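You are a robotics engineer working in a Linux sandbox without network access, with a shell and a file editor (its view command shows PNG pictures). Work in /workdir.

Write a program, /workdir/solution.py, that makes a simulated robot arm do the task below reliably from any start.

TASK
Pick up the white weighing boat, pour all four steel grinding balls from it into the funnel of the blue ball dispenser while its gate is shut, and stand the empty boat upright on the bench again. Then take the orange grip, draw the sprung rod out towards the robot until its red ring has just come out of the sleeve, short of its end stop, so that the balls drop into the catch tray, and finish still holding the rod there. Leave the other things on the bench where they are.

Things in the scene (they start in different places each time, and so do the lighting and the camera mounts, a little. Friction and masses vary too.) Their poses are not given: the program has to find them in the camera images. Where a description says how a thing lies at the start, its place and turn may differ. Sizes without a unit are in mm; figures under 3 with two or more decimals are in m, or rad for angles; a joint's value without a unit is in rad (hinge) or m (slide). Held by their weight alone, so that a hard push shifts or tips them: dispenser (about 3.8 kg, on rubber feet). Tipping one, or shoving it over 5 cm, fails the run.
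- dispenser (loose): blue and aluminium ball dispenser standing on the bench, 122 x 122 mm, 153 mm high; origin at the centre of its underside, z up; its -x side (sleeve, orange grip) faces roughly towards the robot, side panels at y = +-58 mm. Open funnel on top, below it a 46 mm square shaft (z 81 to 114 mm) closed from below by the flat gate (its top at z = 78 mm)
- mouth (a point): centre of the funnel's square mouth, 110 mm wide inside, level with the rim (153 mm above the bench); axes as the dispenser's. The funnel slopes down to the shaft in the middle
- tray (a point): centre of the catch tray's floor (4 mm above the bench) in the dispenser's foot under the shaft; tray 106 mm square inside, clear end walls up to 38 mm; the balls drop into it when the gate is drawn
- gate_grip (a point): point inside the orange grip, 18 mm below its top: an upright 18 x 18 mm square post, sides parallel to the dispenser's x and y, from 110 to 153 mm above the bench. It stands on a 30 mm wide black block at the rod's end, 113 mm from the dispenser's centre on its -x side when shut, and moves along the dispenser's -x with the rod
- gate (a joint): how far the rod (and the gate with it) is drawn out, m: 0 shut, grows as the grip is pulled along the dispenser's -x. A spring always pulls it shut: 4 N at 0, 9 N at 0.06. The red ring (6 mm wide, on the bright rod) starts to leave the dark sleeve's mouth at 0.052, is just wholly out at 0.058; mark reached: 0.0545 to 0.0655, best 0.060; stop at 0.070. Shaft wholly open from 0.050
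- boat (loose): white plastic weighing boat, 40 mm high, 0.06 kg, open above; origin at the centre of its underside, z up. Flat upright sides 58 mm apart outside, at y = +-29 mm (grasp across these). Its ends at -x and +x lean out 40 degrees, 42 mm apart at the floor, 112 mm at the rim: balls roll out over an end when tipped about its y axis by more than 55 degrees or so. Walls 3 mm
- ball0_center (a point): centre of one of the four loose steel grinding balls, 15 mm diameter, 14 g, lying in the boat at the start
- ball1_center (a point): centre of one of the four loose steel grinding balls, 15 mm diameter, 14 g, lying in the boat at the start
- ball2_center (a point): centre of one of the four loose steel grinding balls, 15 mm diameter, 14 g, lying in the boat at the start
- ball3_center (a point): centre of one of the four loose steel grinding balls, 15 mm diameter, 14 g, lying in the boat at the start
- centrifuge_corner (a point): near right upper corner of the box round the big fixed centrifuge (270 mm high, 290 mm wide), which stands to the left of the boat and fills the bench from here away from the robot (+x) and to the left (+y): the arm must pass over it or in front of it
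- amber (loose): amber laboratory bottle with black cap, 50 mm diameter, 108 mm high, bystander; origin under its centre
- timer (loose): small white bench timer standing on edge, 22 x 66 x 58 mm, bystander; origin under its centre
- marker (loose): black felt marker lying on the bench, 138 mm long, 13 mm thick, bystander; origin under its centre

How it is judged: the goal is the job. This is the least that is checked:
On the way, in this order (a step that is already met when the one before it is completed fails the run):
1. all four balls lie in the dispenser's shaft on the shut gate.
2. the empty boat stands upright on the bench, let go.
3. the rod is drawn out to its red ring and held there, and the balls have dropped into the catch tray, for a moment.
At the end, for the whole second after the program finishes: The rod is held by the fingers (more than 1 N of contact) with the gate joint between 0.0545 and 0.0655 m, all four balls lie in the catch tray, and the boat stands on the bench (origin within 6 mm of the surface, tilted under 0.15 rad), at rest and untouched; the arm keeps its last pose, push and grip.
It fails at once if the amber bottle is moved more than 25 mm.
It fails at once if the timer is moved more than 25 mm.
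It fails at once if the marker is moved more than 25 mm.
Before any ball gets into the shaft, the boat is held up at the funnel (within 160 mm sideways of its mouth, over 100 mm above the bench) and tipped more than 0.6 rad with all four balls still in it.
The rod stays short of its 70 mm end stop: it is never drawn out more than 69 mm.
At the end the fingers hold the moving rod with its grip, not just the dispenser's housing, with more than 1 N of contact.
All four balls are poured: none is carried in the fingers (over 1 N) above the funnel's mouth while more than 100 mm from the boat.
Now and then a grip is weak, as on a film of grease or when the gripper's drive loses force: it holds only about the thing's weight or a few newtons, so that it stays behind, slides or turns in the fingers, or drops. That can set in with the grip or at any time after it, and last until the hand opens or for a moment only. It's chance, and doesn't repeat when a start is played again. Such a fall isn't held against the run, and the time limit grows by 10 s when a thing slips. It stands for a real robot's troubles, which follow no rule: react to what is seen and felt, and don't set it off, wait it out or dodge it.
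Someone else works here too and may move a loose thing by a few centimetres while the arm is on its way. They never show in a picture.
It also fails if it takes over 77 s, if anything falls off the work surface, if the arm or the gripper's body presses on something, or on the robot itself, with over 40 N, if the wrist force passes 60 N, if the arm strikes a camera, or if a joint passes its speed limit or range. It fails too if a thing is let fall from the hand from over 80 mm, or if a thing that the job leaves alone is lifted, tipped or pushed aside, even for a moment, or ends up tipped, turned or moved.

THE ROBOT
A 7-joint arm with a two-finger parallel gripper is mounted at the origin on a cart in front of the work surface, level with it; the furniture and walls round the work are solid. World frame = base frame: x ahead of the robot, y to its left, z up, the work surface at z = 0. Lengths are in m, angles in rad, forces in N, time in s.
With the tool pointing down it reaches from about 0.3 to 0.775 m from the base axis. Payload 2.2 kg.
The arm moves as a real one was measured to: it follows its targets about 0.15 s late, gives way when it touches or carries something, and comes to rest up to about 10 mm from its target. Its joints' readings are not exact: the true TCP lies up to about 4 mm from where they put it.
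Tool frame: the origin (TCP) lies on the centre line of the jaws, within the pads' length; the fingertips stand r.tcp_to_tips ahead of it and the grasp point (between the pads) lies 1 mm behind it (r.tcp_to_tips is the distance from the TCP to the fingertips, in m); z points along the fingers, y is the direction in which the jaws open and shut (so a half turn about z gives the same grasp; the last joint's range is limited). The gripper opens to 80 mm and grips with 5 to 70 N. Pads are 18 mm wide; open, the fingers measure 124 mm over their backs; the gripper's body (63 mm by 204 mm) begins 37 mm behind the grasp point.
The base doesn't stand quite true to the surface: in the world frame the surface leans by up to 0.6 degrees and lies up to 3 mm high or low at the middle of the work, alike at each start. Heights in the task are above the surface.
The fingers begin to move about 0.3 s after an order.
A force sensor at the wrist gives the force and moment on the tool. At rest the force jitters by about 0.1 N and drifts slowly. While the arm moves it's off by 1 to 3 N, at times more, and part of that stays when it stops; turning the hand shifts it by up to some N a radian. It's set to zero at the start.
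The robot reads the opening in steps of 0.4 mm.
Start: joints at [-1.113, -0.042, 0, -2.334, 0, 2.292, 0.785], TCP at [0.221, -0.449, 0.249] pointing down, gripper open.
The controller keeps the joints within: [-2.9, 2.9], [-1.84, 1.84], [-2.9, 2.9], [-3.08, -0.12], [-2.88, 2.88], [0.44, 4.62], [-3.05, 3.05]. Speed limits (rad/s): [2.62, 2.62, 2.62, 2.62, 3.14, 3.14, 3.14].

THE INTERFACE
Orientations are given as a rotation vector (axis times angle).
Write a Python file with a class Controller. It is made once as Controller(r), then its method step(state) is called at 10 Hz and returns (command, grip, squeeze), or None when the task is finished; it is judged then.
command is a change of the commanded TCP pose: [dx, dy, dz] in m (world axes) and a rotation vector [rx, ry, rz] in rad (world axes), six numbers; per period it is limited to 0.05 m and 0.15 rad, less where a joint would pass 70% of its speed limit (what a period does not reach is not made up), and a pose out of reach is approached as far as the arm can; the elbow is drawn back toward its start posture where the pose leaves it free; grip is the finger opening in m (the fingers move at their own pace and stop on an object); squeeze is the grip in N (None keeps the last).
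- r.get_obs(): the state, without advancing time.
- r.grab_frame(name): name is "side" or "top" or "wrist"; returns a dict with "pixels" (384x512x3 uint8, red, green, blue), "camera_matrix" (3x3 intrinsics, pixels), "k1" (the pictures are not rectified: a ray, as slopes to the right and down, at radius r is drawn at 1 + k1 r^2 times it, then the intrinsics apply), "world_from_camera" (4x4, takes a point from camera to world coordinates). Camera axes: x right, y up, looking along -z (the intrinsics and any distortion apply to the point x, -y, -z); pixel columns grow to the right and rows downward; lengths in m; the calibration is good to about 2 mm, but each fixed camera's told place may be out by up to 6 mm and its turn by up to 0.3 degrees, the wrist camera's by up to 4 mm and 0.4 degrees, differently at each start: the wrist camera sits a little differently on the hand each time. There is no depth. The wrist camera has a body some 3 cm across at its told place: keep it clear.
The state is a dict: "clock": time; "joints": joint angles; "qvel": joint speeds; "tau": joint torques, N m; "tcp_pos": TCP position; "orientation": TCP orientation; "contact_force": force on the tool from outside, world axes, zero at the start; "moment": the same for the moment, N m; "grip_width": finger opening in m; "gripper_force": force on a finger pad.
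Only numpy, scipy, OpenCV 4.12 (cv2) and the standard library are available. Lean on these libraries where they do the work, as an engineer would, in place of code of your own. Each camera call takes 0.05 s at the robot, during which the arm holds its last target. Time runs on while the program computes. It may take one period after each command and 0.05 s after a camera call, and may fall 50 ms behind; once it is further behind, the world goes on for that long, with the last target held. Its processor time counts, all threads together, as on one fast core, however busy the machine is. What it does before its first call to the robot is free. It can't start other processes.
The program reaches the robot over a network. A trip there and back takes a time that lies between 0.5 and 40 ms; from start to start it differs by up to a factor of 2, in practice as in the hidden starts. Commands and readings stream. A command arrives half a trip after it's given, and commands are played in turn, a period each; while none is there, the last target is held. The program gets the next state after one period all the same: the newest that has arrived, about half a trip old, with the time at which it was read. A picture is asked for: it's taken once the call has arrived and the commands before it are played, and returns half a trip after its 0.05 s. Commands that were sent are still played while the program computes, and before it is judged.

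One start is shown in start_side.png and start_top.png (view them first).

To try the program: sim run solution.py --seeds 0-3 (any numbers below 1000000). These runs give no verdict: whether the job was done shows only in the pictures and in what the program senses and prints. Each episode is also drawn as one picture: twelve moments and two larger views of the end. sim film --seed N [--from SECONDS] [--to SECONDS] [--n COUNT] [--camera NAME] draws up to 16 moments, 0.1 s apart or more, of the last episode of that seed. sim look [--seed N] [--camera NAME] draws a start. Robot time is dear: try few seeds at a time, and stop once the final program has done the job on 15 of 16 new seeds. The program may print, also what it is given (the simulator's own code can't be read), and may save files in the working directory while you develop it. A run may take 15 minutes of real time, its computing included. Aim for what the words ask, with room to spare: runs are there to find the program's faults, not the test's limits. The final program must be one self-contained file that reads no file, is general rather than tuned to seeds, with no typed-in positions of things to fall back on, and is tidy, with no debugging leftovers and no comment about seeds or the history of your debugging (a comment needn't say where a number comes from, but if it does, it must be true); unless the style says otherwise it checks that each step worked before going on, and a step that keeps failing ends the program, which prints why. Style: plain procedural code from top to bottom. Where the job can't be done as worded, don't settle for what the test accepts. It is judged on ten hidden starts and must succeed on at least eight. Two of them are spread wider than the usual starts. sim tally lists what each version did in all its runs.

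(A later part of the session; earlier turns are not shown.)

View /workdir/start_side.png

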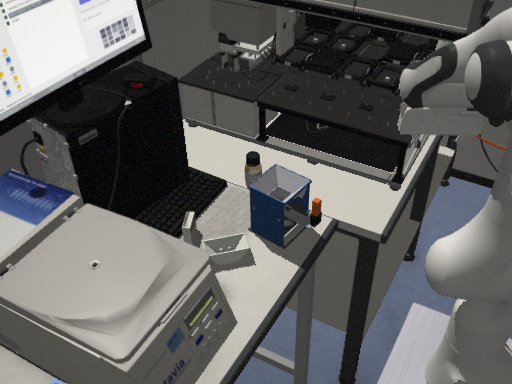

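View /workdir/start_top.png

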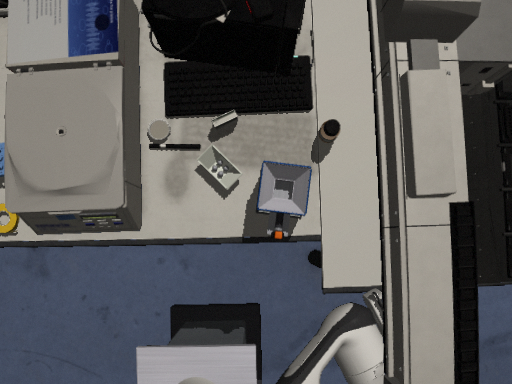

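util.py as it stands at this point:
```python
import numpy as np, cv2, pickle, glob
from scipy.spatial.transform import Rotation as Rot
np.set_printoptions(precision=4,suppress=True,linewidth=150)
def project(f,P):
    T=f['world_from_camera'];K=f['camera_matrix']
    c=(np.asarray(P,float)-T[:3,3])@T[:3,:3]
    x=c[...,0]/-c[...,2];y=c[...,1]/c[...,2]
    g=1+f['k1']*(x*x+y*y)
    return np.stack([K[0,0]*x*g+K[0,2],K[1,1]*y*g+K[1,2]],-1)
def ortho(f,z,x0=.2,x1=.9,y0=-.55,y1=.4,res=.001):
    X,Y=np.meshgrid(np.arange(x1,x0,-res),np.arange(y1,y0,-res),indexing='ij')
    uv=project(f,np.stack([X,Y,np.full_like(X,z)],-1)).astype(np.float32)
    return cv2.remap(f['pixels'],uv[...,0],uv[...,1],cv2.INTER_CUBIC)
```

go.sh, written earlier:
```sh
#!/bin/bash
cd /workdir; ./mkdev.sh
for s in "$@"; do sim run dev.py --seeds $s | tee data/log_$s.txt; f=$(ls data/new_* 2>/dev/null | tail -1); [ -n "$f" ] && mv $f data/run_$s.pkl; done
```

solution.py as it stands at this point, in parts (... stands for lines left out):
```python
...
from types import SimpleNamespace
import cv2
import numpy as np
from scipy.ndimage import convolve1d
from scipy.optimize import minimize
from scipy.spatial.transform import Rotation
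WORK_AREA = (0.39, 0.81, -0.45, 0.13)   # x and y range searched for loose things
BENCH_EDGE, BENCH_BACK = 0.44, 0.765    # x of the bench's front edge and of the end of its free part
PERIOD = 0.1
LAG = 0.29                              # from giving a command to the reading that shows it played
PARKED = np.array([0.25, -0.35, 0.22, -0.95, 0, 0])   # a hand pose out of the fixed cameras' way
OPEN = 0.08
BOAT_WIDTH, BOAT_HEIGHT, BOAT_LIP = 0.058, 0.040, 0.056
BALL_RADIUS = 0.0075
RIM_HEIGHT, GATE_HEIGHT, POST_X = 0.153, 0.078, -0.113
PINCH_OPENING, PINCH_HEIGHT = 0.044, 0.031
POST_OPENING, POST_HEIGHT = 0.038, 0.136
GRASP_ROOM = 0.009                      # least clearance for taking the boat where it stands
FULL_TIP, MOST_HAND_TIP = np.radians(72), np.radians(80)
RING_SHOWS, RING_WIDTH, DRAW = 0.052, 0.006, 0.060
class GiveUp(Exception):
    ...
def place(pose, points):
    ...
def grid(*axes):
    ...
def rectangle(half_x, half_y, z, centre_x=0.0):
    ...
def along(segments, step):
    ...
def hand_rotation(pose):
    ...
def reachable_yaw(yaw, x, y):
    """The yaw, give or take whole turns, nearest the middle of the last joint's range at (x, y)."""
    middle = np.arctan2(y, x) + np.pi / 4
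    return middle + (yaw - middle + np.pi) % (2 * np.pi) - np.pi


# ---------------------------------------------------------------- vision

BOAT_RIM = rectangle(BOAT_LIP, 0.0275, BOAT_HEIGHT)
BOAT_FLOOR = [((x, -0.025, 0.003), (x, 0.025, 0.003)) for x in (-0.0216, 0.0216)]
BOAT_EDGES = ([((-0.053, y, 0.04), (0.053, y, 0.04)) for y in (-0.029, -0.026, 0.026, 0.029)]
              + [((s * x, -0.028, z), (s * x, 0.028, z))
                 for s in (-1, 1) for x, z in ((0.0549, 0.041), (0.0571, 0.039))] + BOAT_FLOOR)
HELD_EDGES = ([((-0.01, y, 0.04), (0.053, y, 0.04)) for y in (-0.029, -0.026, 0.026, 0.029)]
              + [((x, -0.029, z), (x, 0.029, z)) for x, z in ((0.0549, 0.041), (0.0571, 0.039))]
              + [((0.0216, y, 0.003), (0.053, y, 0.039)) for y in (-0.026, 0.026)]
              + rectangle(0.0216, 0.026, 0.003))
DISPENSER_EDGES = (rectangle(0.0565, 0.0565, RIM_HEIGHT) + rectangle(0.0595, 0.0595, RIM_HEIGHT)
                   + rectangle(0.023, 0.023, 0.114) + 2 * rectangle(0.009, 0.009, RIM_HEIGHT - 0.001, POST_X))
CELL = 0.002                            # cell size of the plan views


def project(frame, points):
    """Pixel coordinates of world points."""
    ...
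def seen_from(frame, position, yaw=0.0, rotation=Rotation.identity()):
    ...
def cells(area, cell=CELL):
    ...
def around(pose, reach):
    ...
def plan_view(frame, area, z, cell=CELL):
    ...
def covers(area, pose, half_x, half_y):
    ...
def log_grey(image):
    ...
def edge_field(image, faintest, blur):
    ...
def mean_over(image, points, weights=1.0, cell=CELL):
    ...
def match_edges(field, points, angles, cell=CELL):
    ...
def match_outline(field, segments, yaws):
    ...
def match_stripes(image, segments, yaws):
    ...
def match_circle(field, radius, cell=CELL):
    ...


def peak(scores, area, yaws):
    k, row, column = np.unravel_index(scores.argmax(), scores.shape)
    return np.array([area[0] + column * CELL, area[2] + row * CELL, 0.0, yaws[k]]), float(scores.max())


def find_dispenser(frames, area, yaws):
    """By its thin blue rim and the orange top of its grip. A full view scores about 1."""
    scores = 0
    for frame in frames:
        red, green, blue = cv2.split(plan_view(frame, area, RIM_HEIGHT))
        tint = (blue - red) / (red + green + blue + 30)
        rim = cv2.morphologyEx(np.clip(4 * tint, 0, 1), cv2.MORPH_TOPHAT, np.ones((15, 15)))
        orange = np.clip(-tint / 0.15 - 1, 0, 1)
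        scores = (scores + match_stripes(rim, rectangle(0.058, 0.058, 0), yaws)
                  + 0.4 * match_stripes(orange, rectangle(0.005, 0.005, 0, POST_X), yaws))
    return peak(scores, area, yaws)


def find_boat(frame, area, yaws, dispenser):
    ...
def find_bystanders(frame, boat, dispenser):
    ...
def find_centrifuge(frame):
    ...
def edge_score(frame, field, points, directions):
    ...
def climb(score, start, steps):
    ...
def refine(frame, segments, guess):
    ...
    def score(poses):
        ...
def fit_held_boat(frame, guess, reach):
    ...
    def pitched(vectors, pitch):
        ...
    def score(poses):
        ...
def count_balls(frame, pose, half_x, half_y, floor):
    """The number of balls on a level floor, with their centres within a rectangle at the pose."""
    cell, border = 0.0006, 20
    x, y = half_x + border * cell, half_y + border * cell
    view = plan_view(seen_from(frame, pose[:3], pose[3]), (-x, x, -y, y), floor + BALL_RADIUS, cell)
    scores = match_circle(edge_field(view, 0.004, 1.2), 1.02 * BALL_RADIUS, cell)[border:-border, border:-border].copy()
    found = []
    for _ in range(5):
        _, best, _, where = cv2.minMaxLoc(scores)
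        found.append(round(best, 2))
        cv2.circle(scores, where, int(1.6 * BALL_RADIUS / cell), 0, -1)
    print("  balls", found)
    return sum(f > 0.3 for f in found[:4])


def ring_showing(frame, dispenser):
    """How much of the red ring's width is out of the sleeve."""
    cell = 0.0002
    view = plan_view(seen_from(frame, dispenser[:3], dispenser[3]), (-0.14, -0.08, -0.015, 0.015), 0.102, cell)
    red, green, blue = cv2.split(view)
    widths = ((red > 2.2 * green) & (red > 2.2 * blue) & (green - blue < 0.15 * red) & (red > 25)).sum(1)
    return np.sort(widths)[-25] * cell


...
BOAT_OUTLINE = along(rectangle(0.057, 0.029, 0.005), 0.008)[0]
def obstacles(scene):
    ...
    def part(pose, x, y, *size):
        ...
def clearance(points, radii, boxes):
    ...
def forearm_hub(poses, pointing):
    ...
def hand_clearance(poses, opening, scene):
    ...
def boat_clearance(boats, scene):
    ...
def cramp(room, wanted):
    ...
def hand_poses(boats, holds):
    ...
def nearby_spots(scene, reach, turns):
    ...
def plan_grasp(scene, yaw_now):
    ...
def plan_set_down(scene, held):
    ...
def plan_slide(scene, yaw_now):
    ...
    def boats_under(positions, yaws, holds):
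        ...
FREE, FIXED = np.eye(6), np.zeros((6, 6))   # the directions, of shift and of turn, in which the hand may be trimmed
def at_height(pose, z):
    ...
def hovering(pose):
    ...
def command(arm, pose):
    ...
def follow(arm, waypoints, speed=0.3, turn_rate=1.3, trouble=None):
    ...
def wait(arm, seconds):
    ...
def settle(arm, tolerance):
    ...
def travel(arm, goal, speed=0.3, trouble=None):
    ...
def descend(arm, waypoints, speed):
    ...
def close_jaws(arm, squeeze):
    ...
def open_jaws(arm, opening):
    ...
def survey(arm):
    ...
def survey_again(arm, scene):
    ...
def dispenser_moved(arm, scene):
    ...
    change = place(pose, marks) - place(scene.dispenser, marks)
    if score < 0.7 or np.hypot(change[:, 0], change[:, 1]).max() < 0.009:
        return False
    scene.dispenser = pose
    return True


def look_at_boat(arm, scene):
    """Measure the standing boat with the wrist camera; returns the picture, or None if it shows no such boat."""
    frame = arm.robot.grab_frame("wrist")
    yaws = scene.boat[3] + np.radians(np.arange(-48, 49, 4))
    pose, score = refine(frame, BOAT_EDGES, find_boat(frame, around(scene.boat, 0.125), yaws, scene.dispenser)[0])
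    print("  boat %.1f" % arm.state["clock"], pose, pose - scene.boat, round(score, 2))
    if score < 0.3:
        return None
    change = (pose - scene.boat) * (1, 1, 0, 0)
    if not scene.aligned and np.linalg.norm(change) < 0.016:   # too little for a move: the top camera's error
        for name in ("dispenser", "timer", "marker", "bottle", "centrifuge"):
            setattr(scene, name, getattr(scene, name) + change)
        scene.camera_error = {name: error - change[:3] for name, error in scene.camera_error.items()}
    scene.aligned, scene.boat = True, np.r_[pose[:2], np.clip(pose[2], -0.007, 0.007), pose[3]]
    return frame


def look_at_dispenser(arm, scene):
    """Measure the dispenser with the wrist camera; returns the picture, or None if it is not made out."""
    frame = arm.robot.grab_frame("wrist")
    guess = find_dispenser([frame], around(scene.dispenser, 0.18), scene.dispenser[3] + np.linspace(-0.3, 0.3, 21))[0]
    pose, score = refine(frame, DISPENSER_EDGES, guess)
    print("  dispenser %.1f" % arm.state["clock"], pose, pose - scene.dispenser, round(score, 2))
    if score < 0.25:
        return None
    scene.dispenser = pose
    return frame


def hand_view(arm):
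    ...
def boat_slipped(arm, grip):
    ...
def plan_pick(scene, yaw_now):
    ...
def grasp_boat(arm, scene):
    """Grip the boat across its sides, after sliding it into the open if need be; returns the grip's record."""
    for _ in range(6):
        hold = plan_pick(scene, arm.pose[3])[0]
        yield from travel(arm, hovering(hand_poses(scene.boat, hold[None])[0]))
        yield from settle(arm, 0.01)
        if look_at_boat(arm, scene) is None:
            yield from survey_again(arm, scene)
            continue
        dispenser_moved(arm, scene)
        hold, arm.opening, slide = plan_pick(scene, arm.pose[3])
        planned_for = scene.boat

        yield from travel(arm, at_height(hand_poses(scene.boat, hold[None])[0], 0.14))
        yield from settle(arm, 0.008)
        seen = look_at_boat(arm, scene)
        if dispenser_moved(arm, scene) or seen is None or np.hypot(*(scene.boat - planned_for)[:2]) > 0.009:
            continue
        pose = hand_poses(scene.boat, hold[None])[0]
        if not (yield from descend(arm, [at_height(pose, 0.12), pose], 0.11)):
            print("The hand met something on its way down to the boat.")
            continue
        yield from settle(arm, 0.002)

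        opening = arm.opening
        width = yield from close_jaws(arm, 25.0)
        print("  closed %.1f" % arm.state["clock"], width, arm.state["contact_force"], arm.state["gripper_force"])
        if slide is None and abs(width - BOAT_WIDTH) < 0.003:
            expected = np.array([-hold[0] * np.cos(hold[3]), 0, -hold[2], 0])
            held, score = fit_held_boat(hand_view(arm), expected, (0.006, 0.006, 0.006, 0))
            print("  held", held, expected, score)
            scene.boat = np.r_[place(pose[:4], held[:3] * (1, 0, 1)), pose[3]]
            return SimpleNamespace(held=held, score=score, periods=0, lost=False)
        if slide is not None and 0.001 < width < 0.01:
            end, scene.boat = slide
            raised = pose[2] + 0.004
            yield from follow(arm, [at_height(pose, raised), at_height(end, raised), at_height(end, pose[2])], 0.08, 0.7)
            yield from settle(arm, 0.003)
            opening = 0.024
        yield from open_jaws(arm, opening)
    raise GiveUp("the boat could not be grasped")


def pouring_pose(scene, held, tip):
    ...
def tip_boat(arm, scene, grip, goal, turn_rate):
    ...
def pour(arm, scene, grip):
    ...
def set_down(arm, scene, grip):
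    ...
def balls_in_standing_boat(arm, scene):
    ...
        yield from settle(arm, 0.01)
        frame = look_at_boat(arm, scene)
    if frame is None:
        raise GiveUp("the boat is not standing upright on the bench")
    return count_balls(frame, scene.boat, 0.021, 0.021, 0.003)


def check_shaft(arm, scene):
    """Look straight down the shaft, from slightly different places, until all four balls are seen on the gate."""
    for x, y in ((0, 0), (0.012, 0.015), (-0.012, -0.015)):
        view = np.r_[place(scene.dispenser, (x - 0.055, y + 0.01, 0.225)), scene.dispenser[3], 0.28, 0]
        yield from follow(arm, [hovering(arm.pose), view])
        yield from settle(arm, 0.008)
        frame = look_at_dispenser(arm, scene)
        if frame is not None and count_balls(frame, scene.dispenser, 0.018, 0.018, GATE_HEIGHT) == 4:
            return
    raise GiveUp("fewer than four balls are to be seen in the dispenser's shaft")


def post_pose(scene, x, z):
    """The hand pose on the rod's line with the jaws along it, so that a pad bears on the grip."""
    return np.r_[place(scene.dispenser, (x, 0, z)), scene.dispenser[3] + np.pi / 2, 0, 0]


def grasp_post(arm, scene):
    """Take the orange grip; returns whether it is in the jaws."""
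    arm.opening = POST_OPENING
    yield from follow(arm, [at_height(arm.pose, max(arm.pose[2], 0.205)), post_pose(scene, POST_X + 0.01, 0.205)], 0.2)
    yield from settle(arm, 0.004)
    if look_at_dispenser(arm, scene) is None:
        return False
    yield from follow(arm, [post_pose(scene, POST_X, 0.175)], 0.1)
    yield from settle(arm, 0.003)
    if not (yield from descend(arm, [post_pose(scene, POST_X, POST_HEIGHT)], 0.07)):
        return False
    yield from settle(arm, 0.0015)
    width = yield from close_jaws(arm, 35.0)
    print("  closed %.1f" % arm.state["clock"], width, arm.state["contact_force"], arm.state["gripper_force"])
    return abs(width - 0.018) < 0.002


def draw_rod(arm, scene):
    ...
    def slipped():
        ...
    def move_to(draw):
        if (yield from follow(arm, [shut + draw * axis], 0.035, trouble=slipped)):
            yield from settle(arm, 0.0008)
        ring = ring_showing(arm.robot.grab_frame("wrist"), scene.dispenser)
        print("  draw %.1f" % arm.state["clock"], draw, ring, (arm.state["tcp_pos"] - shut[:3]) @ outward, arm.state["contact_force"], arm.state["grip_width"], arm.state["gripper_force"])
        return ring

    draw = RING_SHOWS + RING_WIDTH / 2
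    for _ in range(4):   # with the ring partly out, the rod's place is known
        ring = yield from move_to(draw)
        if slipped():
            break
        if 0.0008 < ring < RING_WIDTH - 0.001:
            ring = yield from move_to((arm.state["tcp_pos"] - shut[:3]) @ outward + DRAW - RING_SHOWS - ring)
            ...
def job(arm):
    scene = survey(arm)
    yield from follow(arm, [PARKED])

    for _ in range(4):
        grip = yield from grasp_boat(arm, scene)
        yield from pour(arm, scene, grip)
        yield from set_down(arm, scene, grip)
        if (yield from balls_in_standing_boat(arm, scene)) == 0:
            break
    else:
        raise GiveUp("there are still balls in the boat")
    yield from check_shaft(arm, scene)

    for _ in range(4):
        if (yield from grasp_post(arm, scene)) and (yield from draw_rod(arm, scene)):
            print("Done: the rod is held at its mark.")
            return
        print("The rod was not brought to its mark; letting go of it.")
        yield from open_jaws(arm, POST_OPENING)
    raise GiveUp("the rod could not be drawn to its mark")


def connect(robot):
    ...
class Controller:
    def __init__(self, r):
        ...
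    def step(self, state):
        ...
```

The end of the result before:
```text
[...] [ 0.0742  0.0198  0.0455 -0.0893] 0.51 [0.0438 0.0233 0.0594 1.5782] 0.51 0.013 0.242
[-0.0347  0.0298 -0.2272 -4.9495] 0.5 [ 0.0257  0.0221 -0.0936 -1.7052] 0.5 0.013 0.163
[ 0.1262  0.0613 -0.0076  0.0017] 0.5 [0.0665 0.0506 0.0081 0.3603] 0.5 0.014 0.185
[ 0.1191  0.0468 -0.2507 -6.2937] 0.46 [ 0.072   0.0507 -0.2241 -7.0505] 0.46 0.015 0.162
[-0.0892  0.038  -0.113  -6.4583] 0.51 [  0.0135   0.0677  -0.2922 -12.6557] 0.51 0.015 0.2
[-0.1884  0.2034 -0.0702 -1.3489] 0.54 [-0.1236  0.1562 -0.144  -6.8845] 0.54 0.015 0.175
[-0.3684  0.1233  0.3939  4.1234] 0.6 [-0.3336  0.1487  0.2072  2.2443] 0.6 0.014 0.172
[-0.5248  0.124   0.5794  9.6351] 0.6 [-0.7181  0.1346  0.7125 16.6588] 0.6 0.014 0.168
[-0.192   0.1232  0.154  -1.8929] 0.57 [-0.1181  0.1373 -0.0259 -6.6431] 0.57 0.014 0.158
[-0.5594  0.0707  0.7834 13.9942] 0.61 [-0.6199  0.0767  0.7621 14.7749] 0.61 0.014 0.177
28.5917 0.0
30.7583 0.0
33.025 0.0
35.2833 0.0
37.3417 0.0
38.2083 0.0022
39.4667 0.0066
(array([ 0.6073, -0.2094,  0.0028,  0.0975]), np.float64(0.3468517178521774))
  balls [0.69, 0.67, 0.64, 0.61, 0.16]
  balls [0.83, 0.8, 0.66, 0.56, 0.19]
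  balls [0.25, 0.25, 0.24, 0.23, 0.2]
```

```bash
cd /workdir; sed -i 's/f > 0.3 for f/f > 0.36 for f/' solution.py; ./go.sh 66 10 | grep -v '^      hand .* 25.0$'
```

```text
seed 66: ran (54.2 s, 2.63 s of it while the program computed)
  peaks (forces smoothed over 0.04 s; joint_speed as a share of its limit): {'wrist_N': 9.99, 'joint_speed': 0.55}; upsets: ['dispenser was moved 17 mm at 3.3 s']
  printed:
      survey [ 0.51   -0.064   0.     -0.0873] [ 0.54   -0.194   0.     -0.0524] [0.012 0.006 0.    0.   ] [ 0.736  -0.05    0.      0.5236] [ 0.65    0.01    0.     -1.3963]
      slide [0.     0.0275 0.031  2.3562 0.    ] [-0.02    0.02    0.     -0.7854] 0.017340366
      boat 5.1 [ 0.515  -0.063   0.0019 -0.1175] [ 0.005   0.001   0.0019 -0.0302] 0.51
      watch 5.1 [ 0.01  -0.014  0.     0.   ] 1.81
      slide [0.     0.0275 0.031  2.3562 0.    ] [ 0.      0.      0.     -0.7854] 0.021087225526571274
      boat 6.6 [ 0.5154 -0.0631  0.0018 -0.1154] [ 0.0004 -0.0002 -0.0001  0.0021] 0.6
      watch 6.6 [0. 0. 0. 0.] 1.48
      closed 10.3 0.003024 [ 0.626  -0.5256  0.3759] 24.9983898550272
      boat 13.5 [ 0.5148 -0.0666  0.003  -0.9049] [-0.0002 -0.0036  0.0011 -0.002 ] 0.6
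      watch 13.5 [0. 0. 0. 0.] 1.75
      boat 15.0 [ 0.5151 -0.0669  0.0022 -0.9053] [ 0.0003 -0.0003 -0.0008 -0.0004] 0.67
      watch 15.0 [0. 0. 0. 0.] 1.49
      closed 18.5 0.057834 [ 0.6307 -0.1667  0.2292] 24.996306225657463
      held [ 0.0007  0.0028 -0.023   0.0059] [ 0.     0.    -0.023  0.   ] 0.5358741879463196
      watch 22.9 [0. 0. 0. 0.] 1.4
      boat 37.5 [ 0.5126 -0.0688  0.0021  2.2385] [-0.0022 -0.0024 -0.0001  0.0022] 0.7
      balls [0.24, 0.22, 0.22, 0.18, 0.13]
      dispenser 40.5 [ 0.5563 -0.2039 -0.0039 -0.0536] [ 0.0013  0.0031 -0.0039 -0.0013] 0.55
      balls [0.67, 0.42, 0.42, 0.35, 0.28]
      dispenser 41.4 [ 0.5714 -0.2052 -0.0039 -0.0539] [ 0.015  -0.0014  0.     -0.0003] 0.33
      balls [0.51, 0.42, 0.28, 0.26, 0.21]
      dispenser 42.2 [ 0.5565 -0.2034 -0.0039 -0.0505] [-0.0149  0.0018 -0.      0.0034] 0.54
      balls [0.54, 0.52, 0.49, 0.4, 0.29]
      dispenser 44.8 [ 0.5528 -0.206   0.0007 -0.0471] [-0.0037 -0.0026  0.0046  0.0033] 0.33
      closed 48.2 0.017766 [ 3.7834  1.0363 -0.947 ] 35.024471282958984
      draw 51.6 0.055 0.0044 0.05452112255303004 [9.1142 1.742  2.7847] 0.017766 35.00501811504364
      draw 52.2 0.05812112255303005 0.0058000000000000005 0.05745127329730138 [9.3342 2.0306 2.3639] 0.017766 34.99461114406586
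    Done: the rod is held at its mark.
seed 66 drawn, picture: /workdir/pics/film_8_66.png
1 run
seed 10: ran (51.23 s, 2.52 s of it while the program computed)
  peaks (forces smoothed over 0.04 s; joint_speed as a share of its limit): {'wrist_N': 9.34, 'joint_speed': 0.55}
  printed:
      survey [ 0.556   0.04    0.     -0.9599] [ 0.6    -0.36    0.     -0.3142] [-0.002  0.008  0.     0.   ] [ 0.732  -0.092   0.      0.2618] [0.686  0.046  0.     1.4835]
      slide [ 0.022  -0.0275  0.031   0.      0.24  ] [-0.04 -0.06  0.    0.  ] 0.014607526063919067
      boat 4.1 [ 0.5596  0.0412 -0.0005 -0.9809] [ 0.0036  0.0012 -0.0005 -0.021 ] 0.61
      watch 4.1 [0. 0. 0. 0.] 1.87
      slide [ 0.022  -0.0275  0.031   0.      0.24  ] [-0.04 -0.06  0.    0.  ] 0.01462403655052185
      boat 5.6 [ 0.5592  0.0403  0.0014 -0.9794] [-0.0003 -0.0009  0.0019  0.0015] 0.66
      watch 5.6 [0. 0. 0. 0.] 1.72
      closed 9.3 0.003024 [-0.0687 -0.4895 -0.2874] 24.980573855500552
      boat 13.2 [ 0.524  -0.015  -0.0009 -1.0123] [ 0.0045  0.0038 -0.0004 -0.0313] 0.57
      watch 13.2 [0. 0. 0. 0.] 1.73
      boat 14.7 [ 0.5237 -0.0154 -0.0001 -1.0095] [-0.0004 -0.0005  0.0007  0.0028] 0.65
      watch 14.7 [0. 0. 0. 0.] 1.22
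      closed 18.1 0.057834 [-0.3873 -0.3806  0.4618] 24.999328963458538
      held [-0.0011  0.0019 -0.0214  0.004 ] [-0.     0.    -0.023  0.   ] 0.47186747193336487
      watch 21.9 [0.    0.002 0.    0.   ] 1.48
      boat 35.6 [ 0.5257 -0.0129 -0.0004 -1.0042] [ 0.0026  0.0016 -0.0018  0.0053] 0.65
      balls [0.3, 0.21, 0.19, 0.18, 0.16]
      dispenser 37.9 [ 0.5988 -0.3623 -0.0042 -0.3133] [-0.0048 -0.0035 -0.0042  0.0009] 0.48
      balls [0.7, 0.65, 0.48, 0.45, 0.27]
      dispenser 40.7 [ 0.5996 -0.3594  0.0001 -0.3124] [0.0009 0.0029 0.0043 0.0009] 0.2
    The rod was not brought to its mark; letting go of it.
      dispenser 41.6 [ 0.5968 -0.3654  0.0037 -0.3152] [-0.0019 -0.003   0.0079 -0.0019] 0.29
      closed 45.1 0.017766 [0.0238 0.5693 3.1611] 35.05675792694092
      draw 48.5 0.055 0.0038 0.05439260356655379 [ 9.9064 -2.977   2.4322] 0.017766 34.98907685279846
      draw 49.3 0.05859260356655379 0.006200000000000001 0.057994821235061327 [ 9.5564 -3.378   2.1765] 0.017766 34.98272359371185
    Done: the rod is held at its mark.
seed 10 drawn, picture: /workdir/pics/film_9_10.png
1 run
```

```bash
cd /workdir; python - <<'E'
from util import *
L=[]
for s in (66,10):
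    log,fr=pickle.load(open(f'data/run_{s}.pkl','rb'))
    for t,c,f,st in fr:
        if t in('look_at_dispenser','move_to') :
            im=f['pixels'][...,::-1].copy();cv2.putText(im,'%s %.1f'%(t,st['clock']),(5,20),0,.6,(0,255,0),2);L.append(im)
while len(L)%4:L.append(L[0]*0)
cv2.imwrite('m.png',np.vstack([np.hstack(L[i:i+4]) for i in range(0,len(L),4)]))
E
sim film --seed 10 --from 7.5 --to 13 --n 8 --camera side
```

View /workdir/m.png

View /workdir/pics/film_9_10.png

```text
picture: /workdir/pics/part_0_10.png
```

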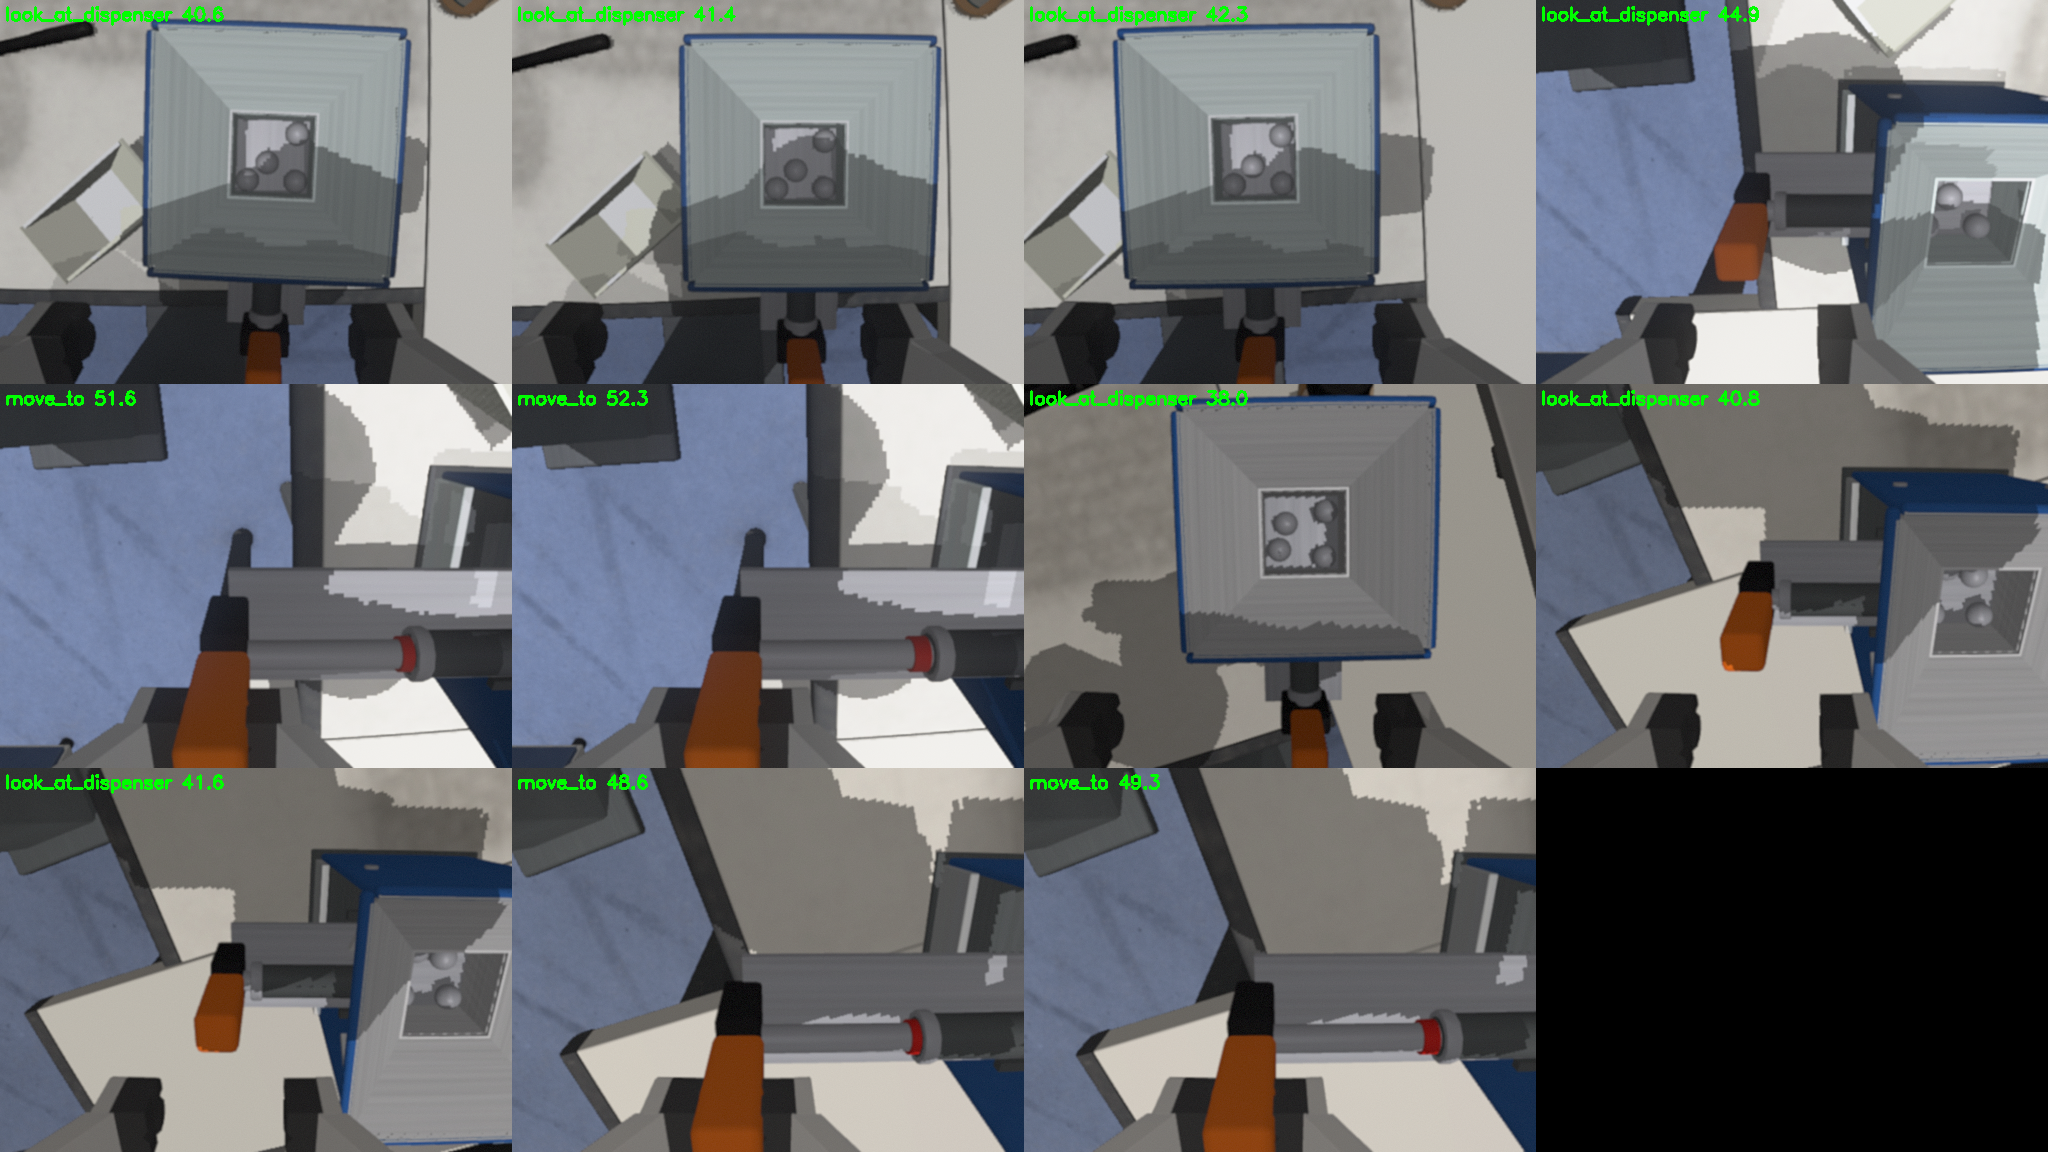

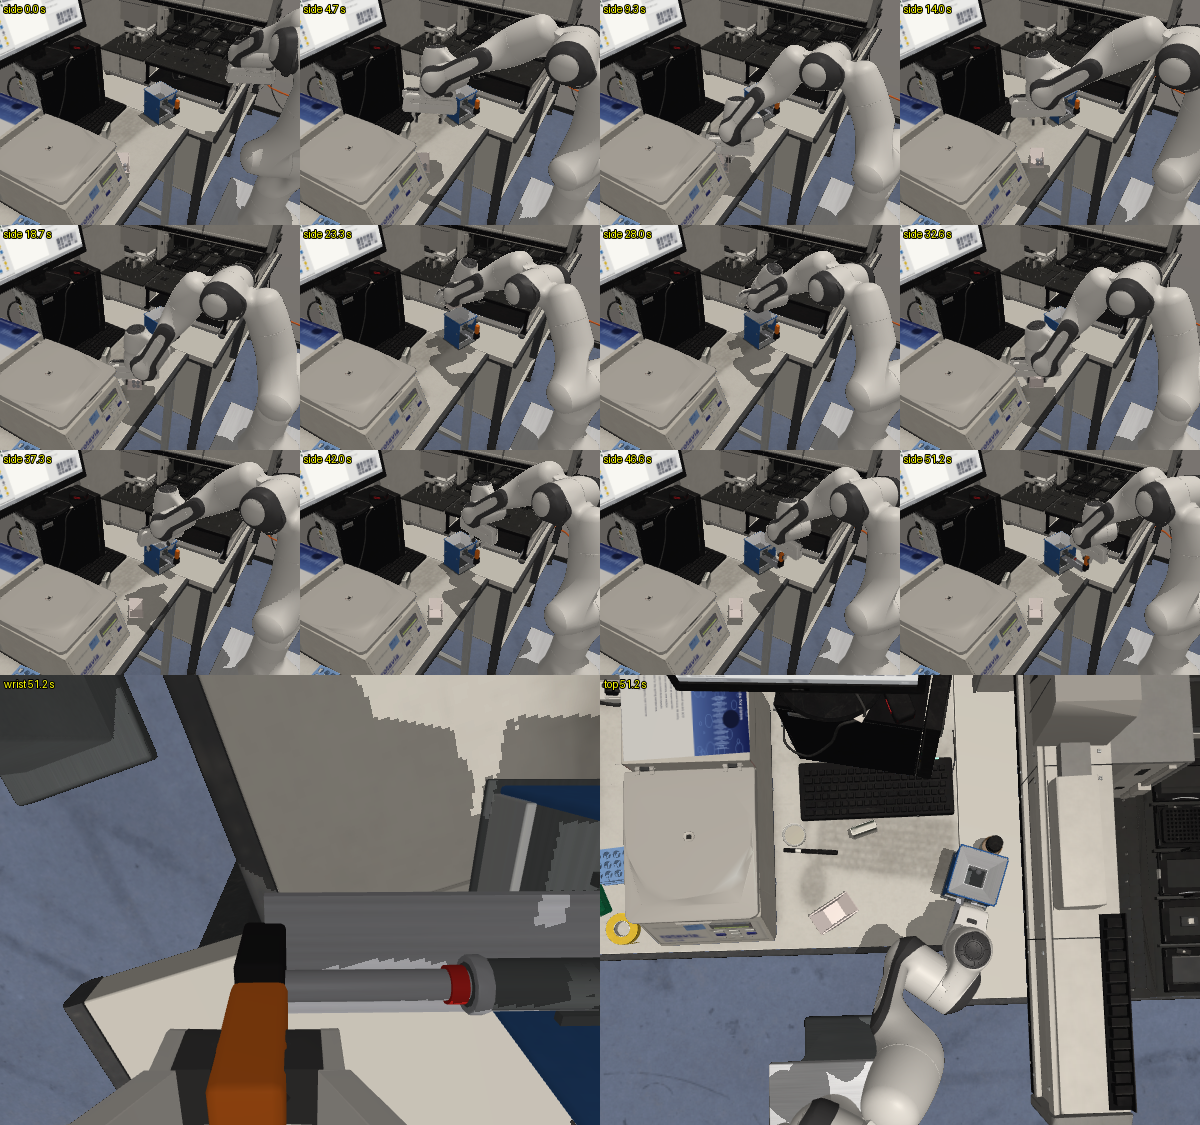

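```bash
cd /workdir; python - <<'E'
s=open('solution.py').read()
s=s.replace('''def find_dispenser(frames, area, yaws):
    """By its thin blue rim and the orange top of its grip. A full view scores about 1."""''','''def find_dispenser(frames, area, yaws, grip_weight=0.4):
    """By its thin blue rim and the orange top of its grip. Each full view adds about 1 to the score."""''').replace("+ 0.4 * match_stripes(orange","+ grip_weight * match_stripes(orange")
s=s.replace('''    guess = find_dispenser([frame], around(scene.dispenser, 0.18), scene.dispenser[3] + np.linspace(-0.3, 0.3, 21))[0]
    pose, score = refine(frame, DISPENSER_EDGES, guess)''','''    yaws = scene.dispenser[3] + np.linspace(-0.3, 0.3, 21)
    pose, score = refine(frame, DISPENSER_EDGES, find_dispenser([frame], around(scene.dispenser, 0.13), yaws, 0)[0])''')
s=s.replace("+ rectangle(0.023, 0.023, 0.114) + 2 * rectangle(0.009, 0.009, RIM_HEIGHT - 0.001, POST_X))","+ rectangle(0.023, 0.023, 0.114))")
s=s.replace('''def ring_showing(''','''def post_offset(frame, dispenser):
    """How far the orange grip stands from where it is expected, by its silhouette; None if it is not seen."""
    area, cell = around(place(dispenser, (POST_X, 0, 0)), 0.06), 0.0005
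    level = dispenser[2] + POST_HEIGHT
    red, green, blue = cv2.split(plan_view(frame, area, level, cell))
    seen = cv2.moments(((red > 1.4 * green) & (red > 2.8 * blue) & (red > 25)).astype(np.uint8))
    camera = frame["world_from_camera"][:3, 3]
    rays = place(dispenser, grid((POST_X - 0.009, POST_X + 0.009), (-0.009, 0.009), (0.110, RIM_HEIGHT))) - camera
    corners = (camera + rays * (level - camera[2]) / rays[:, 2:])[:, :2]
    expected = cv2.moments(cv2.convexHull(((corners - area[::2]) / cell).astype(np.float32)))
    print("  post", seen["m00"] / expected["m00"])
    if not 0.6 < seen["m00"] / expected["m00"] < 1.5:
        return None
    return np.array([seen[m] / seen["m00"] - expected[m] / expected["m00"] for m in ("m10", "m01")]) * cell


def ring_showing(''')
s=s.replace('''    yield from follow(arm, [at_height(arm.pose, max(arm.pose[2], 0.205)), post_pose(scene, POST_X + 0.01, 0.205)], 0.2)
    yield from settle(arm, 0.004)
    if look_at_dispenser(arm, scene) is None:
        return False
    yield from follow(arm, [post_pose(scene, POST_X, 0.175)], 0.1)
    yield from settle(arm, 0.003)
    if not (yield from descend(arm, [post_pose(scene, POST_X, POST_HEIGHT)], 0.07)):
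''','''    yield from follow(arm, [at_height(arm.pose, max(arm.pose[2], 0.2)), post_pose(scene, POST_X, 0.2)], 0.2)
    yield from settle(arm, 0.003)
    offset = post_offset(arm.robot.grab_frame("wrist"), scene.dispenser)
    print("  offset", offset)
    if offset is not None:
        scene.dispenser[:2] += offset
    if offset is None or np.hypot(*offset) > 0.012:   # moved since it was measured, perhaps turned too
        yield from look_down_shaft(arm, scene)
        return False
    if not (yield from descend(arm, [post_pose(scene, POST_X, z) for z in (0.19, POST_HEIGHT)], 0.06)):
''')
a=s.index('def check_shaft');b=s.index('def post_pose')
s=s[:a]+'''def look_down_shaft(arm, scene, x=0.0, y=0.0):
    """Bring the wrist camera over the funnel, measure the dispenser and count the balls on its gate."""
    view = np.r_[place(scene.dispenser, (x - 0.055, y + 0.01, 0.225)), scene.dispenser[3], 0.28, 0]
    yield from follow(arm, [hovering(arm.pose), view])
    yield from settle(arm, 0.008)
    frame = look_at_dispenser(arm, scene)
    return 0 if frame is None else count_balls(frame, scene.dispenser, 0.018, 0.018, GATE_HEIGHT)


'''+s[b:]
s=s.replace('''    yield from check_shaft(arm, scene)
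''','''
    for x, y in ((0, 0), (0.015, 0.015), (-0.015, -0.015), (0.015, -0.015), (-0.015, 0.015)):
        if (yield from look_down_shaft(arm, scene, x, y)) == 4:
            break
    else:
        raise GiveUp("fewer than four balls are to be seen in the dispenser's shaft")
''')
s=s.replace("return np.sort(widths)[-25] * cell","return np.sort(widths)[-25] * cell").replace("@ outward + DRAW - RING_SHOWS - ring)","@ outward + DRAW + 0.001 - RING_SHOWS - ring)")
open('solution.py','w').write(s)
E
cat > t10.py <<'E'
from util import *
import solution as S
from types import SimpleNamespace as N
def scores(frame,pose,hx,hy,floor,radii,faint,blur):
    cell,border=.0006,20;x,y=hx+border*cell,hy+border*cell
    view=S.plan_view(S.seen_from(frame,pose[:3],pose[3]),(-x,x,-y,y),floor+.0075,cell)
    F=S.edge_field(view,faint,blur);sc=sum(w*S.match_circle(F,r*.0075,cell) for r,w in radii)[border:-border,border:-border].copy();o=[]
    for _ in range(5):
        _,b,_,w=cv2.minMaxLoc(sc);o.append(b);cv2.circle(sc,w,20,-1,-1)
    return np.array(o)
D=[]
for s,d0,b0 in((66,[.555,-.207,0,-.052],[.515,-.067,0,-.9]),(10,[.603,-.36,0,-.314],[.524,-.015,0,-1.0])):
    log,fr=pickle.load(open(f'data/run_{s}.pkl','rb'));sc=N(dispenser=np.array(d0))
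    for t,c,f,st in fr:
        if t=='look_at_dispenser':
            if st['tcp_pos'][2]>.213:
                arm=N(robot=N(grab_frame=lambda n:f),state=st);S.look_at_dispenser(arm,sc);D.append((f,sc.dispenser,.018,.018,.078,4))
            else: print(S.post_offset(f,sc.dispenser))
    for k,n in((-1,0),(-2,4)):
        f=[x[2] for x in fr if x[0]=='look_at_boat'][k];D.append((f,S.refine(f,S.BOAT_EDGES,S.find_boat(f,S.around(b0,.12),b0[3]+np.linspace(-.2,.2,9),sc.dispenser)[0])[0],.021,.021,.003,n))
for radii in([(1.02,1)],[(1,1)],[(.96,1)],[(1,.6),(.8,.4)],[(1,.5),(.85,.25),(.7,.25)]):
  for faint,blur in((.004,1.2),(.002,1.0),(.004,.8)):
    R=[(scores(*d[:5],radii,faint,blur),d[5]) for d in D]
    print(radii,faint,blur,'true',np.round([r[3] for r,n in R if n],2),'false',np.round([r[n] for r,n in R],2))
E
python t10.py
```

```text
  dispenser 40.6 [ 0.5564 -0.2039 -0.0038 -0.0516] [ 0.0014  0.0031 -0.0038  0.0004] 0.59
  dispenser 41.4 [ 0.5564 -0.2045 -0.004  -0.051 ] [-0.     -0.0006 -0.0002  0.0006] 0.58
  dispenser 42.3 [ 0.5564 -0.2034 -0.0038 -0.051 ] [ 0.0001  0.001   0.0002 -0.0001] 0.59
  post 0.7566707246324772
[-0.0044 -0.0072]
  dispenser 38.0 [ 0.6011 -0.3632 -0.004  -0.3123] [-0.0019 -0.0032 -0.004   0.0017] 0.53
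  post 0.9615991998968102
[-0.0055 -0.0054]
  post 0.967665369426
[-0.0054 -0.0055]
[(1.02, 1)] 0.004 1.2 true [0.35 0.42 0.4  0.44 0.45 0.53] false [0.28 0.28 0.29 0.24 0.29 0.29 0.31 0.22]
[(1.02, 1)] 0.002 1.0 true [0.36 0.41 0.4  0.46 0.43 0.53] false [0.27 0.27 0.29 0.26 0.28 0.3  0.28 0.22]
[(1.02, 1)] 0.004 0.8 true [0.37 0.4  0.4  0.47 0.41 0.53] false [0.24 0.26 0.27 0.23 0.27 0.31 0.26 0.19]
[(1, 1)] 0.004 1.2 true [0.45 0.51 0.47 0.47 0.53 0.48] false [0.28 0.26 0.27 0.27 0.31 0.29 0.35 0.24]
[(1, 1)] 0.002 1.0 true [0.46 0.51 0.47 0.48 0.51 0.49] false [0.27 0.25 0.28 0.25 0.3  0.31 0.32 0.23]
[(1, 1)] 0.004 0.8 true [0.47 0.5  0.47 0.49 0.49 0.48] false [0.25 0.23 0.28 0.25 0.29 0.31 0.3  0.22]
[(0.96, 1)] 0.004 1.2 true [0.49 0.55 0.54 0.47 0.55 0.42] false [0.27 0.25 0.28 0.25 0.29 0.3  0.34 0.24]
[(0.96, 1)] 0.002 1.0 true [0.49 0.55 0.54 0.46 0.52 0.45] false [0.26 0.25 0.28 0.24 0.29 0.3  0.31 0.23]
[(0.96, 1)] 0.004 0.8 true [0.48 0.54 0.51 0.45 0.5  0.45] false [0.24 0.23 0.28 0.23 0.26 0.29 0.3  0.21]
[(1, 0.6), (0.8, 0.4)] 0.004 1.2 true [0.41 0.42 0.47 0.43 0.46 0.43] false [0.23 0.2  0.22 0.21 0.23 0.26 0.3  0.23]
[(1, 0.6), (0.8, 0.4)] 0.002 1.0 true [0.43 0.42 0.46 0.42 0.44 0.44] false [0.22 0.2  0.22 0.2  0.22 0.26 0.28 0.21]
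[(1, 0.6), (0.8, 0.4)] 0.004 0.8 true [0.43 0.42 0.46 0.43 0.41 0.45] false [0.19 0.18 0.21 0.19 0.2  0.26 0.25 0.2 ]
[(1, 0.5), (0.85, 0.25), (0.7, 0.25)] 0.004 1.2 true [0.44 0.4  0.47 0.44 0.42 0.44] false [0.22 0.19 0.21 0.2  0.21 0.24 0.28 0.22]
[(1, 0.5), (0.85, 0.25), (0.7, 0.25)] 0.002 1.0 true [0.45 0.41 0.48 0.46 0.4  0.46] false [0.21 0.19 0.21 0.19 0.2  0.25 0.25 0.21]
[(1, 0.5), (0.85, 0.25), (0.7, 0.25)] 0.004 0.8 true [0.46 0.42 0.48 0.46 0.39 0.46] false [0.19 0.18 0.2  0.18 0.18 0.24 0.23 0.2 ]
```

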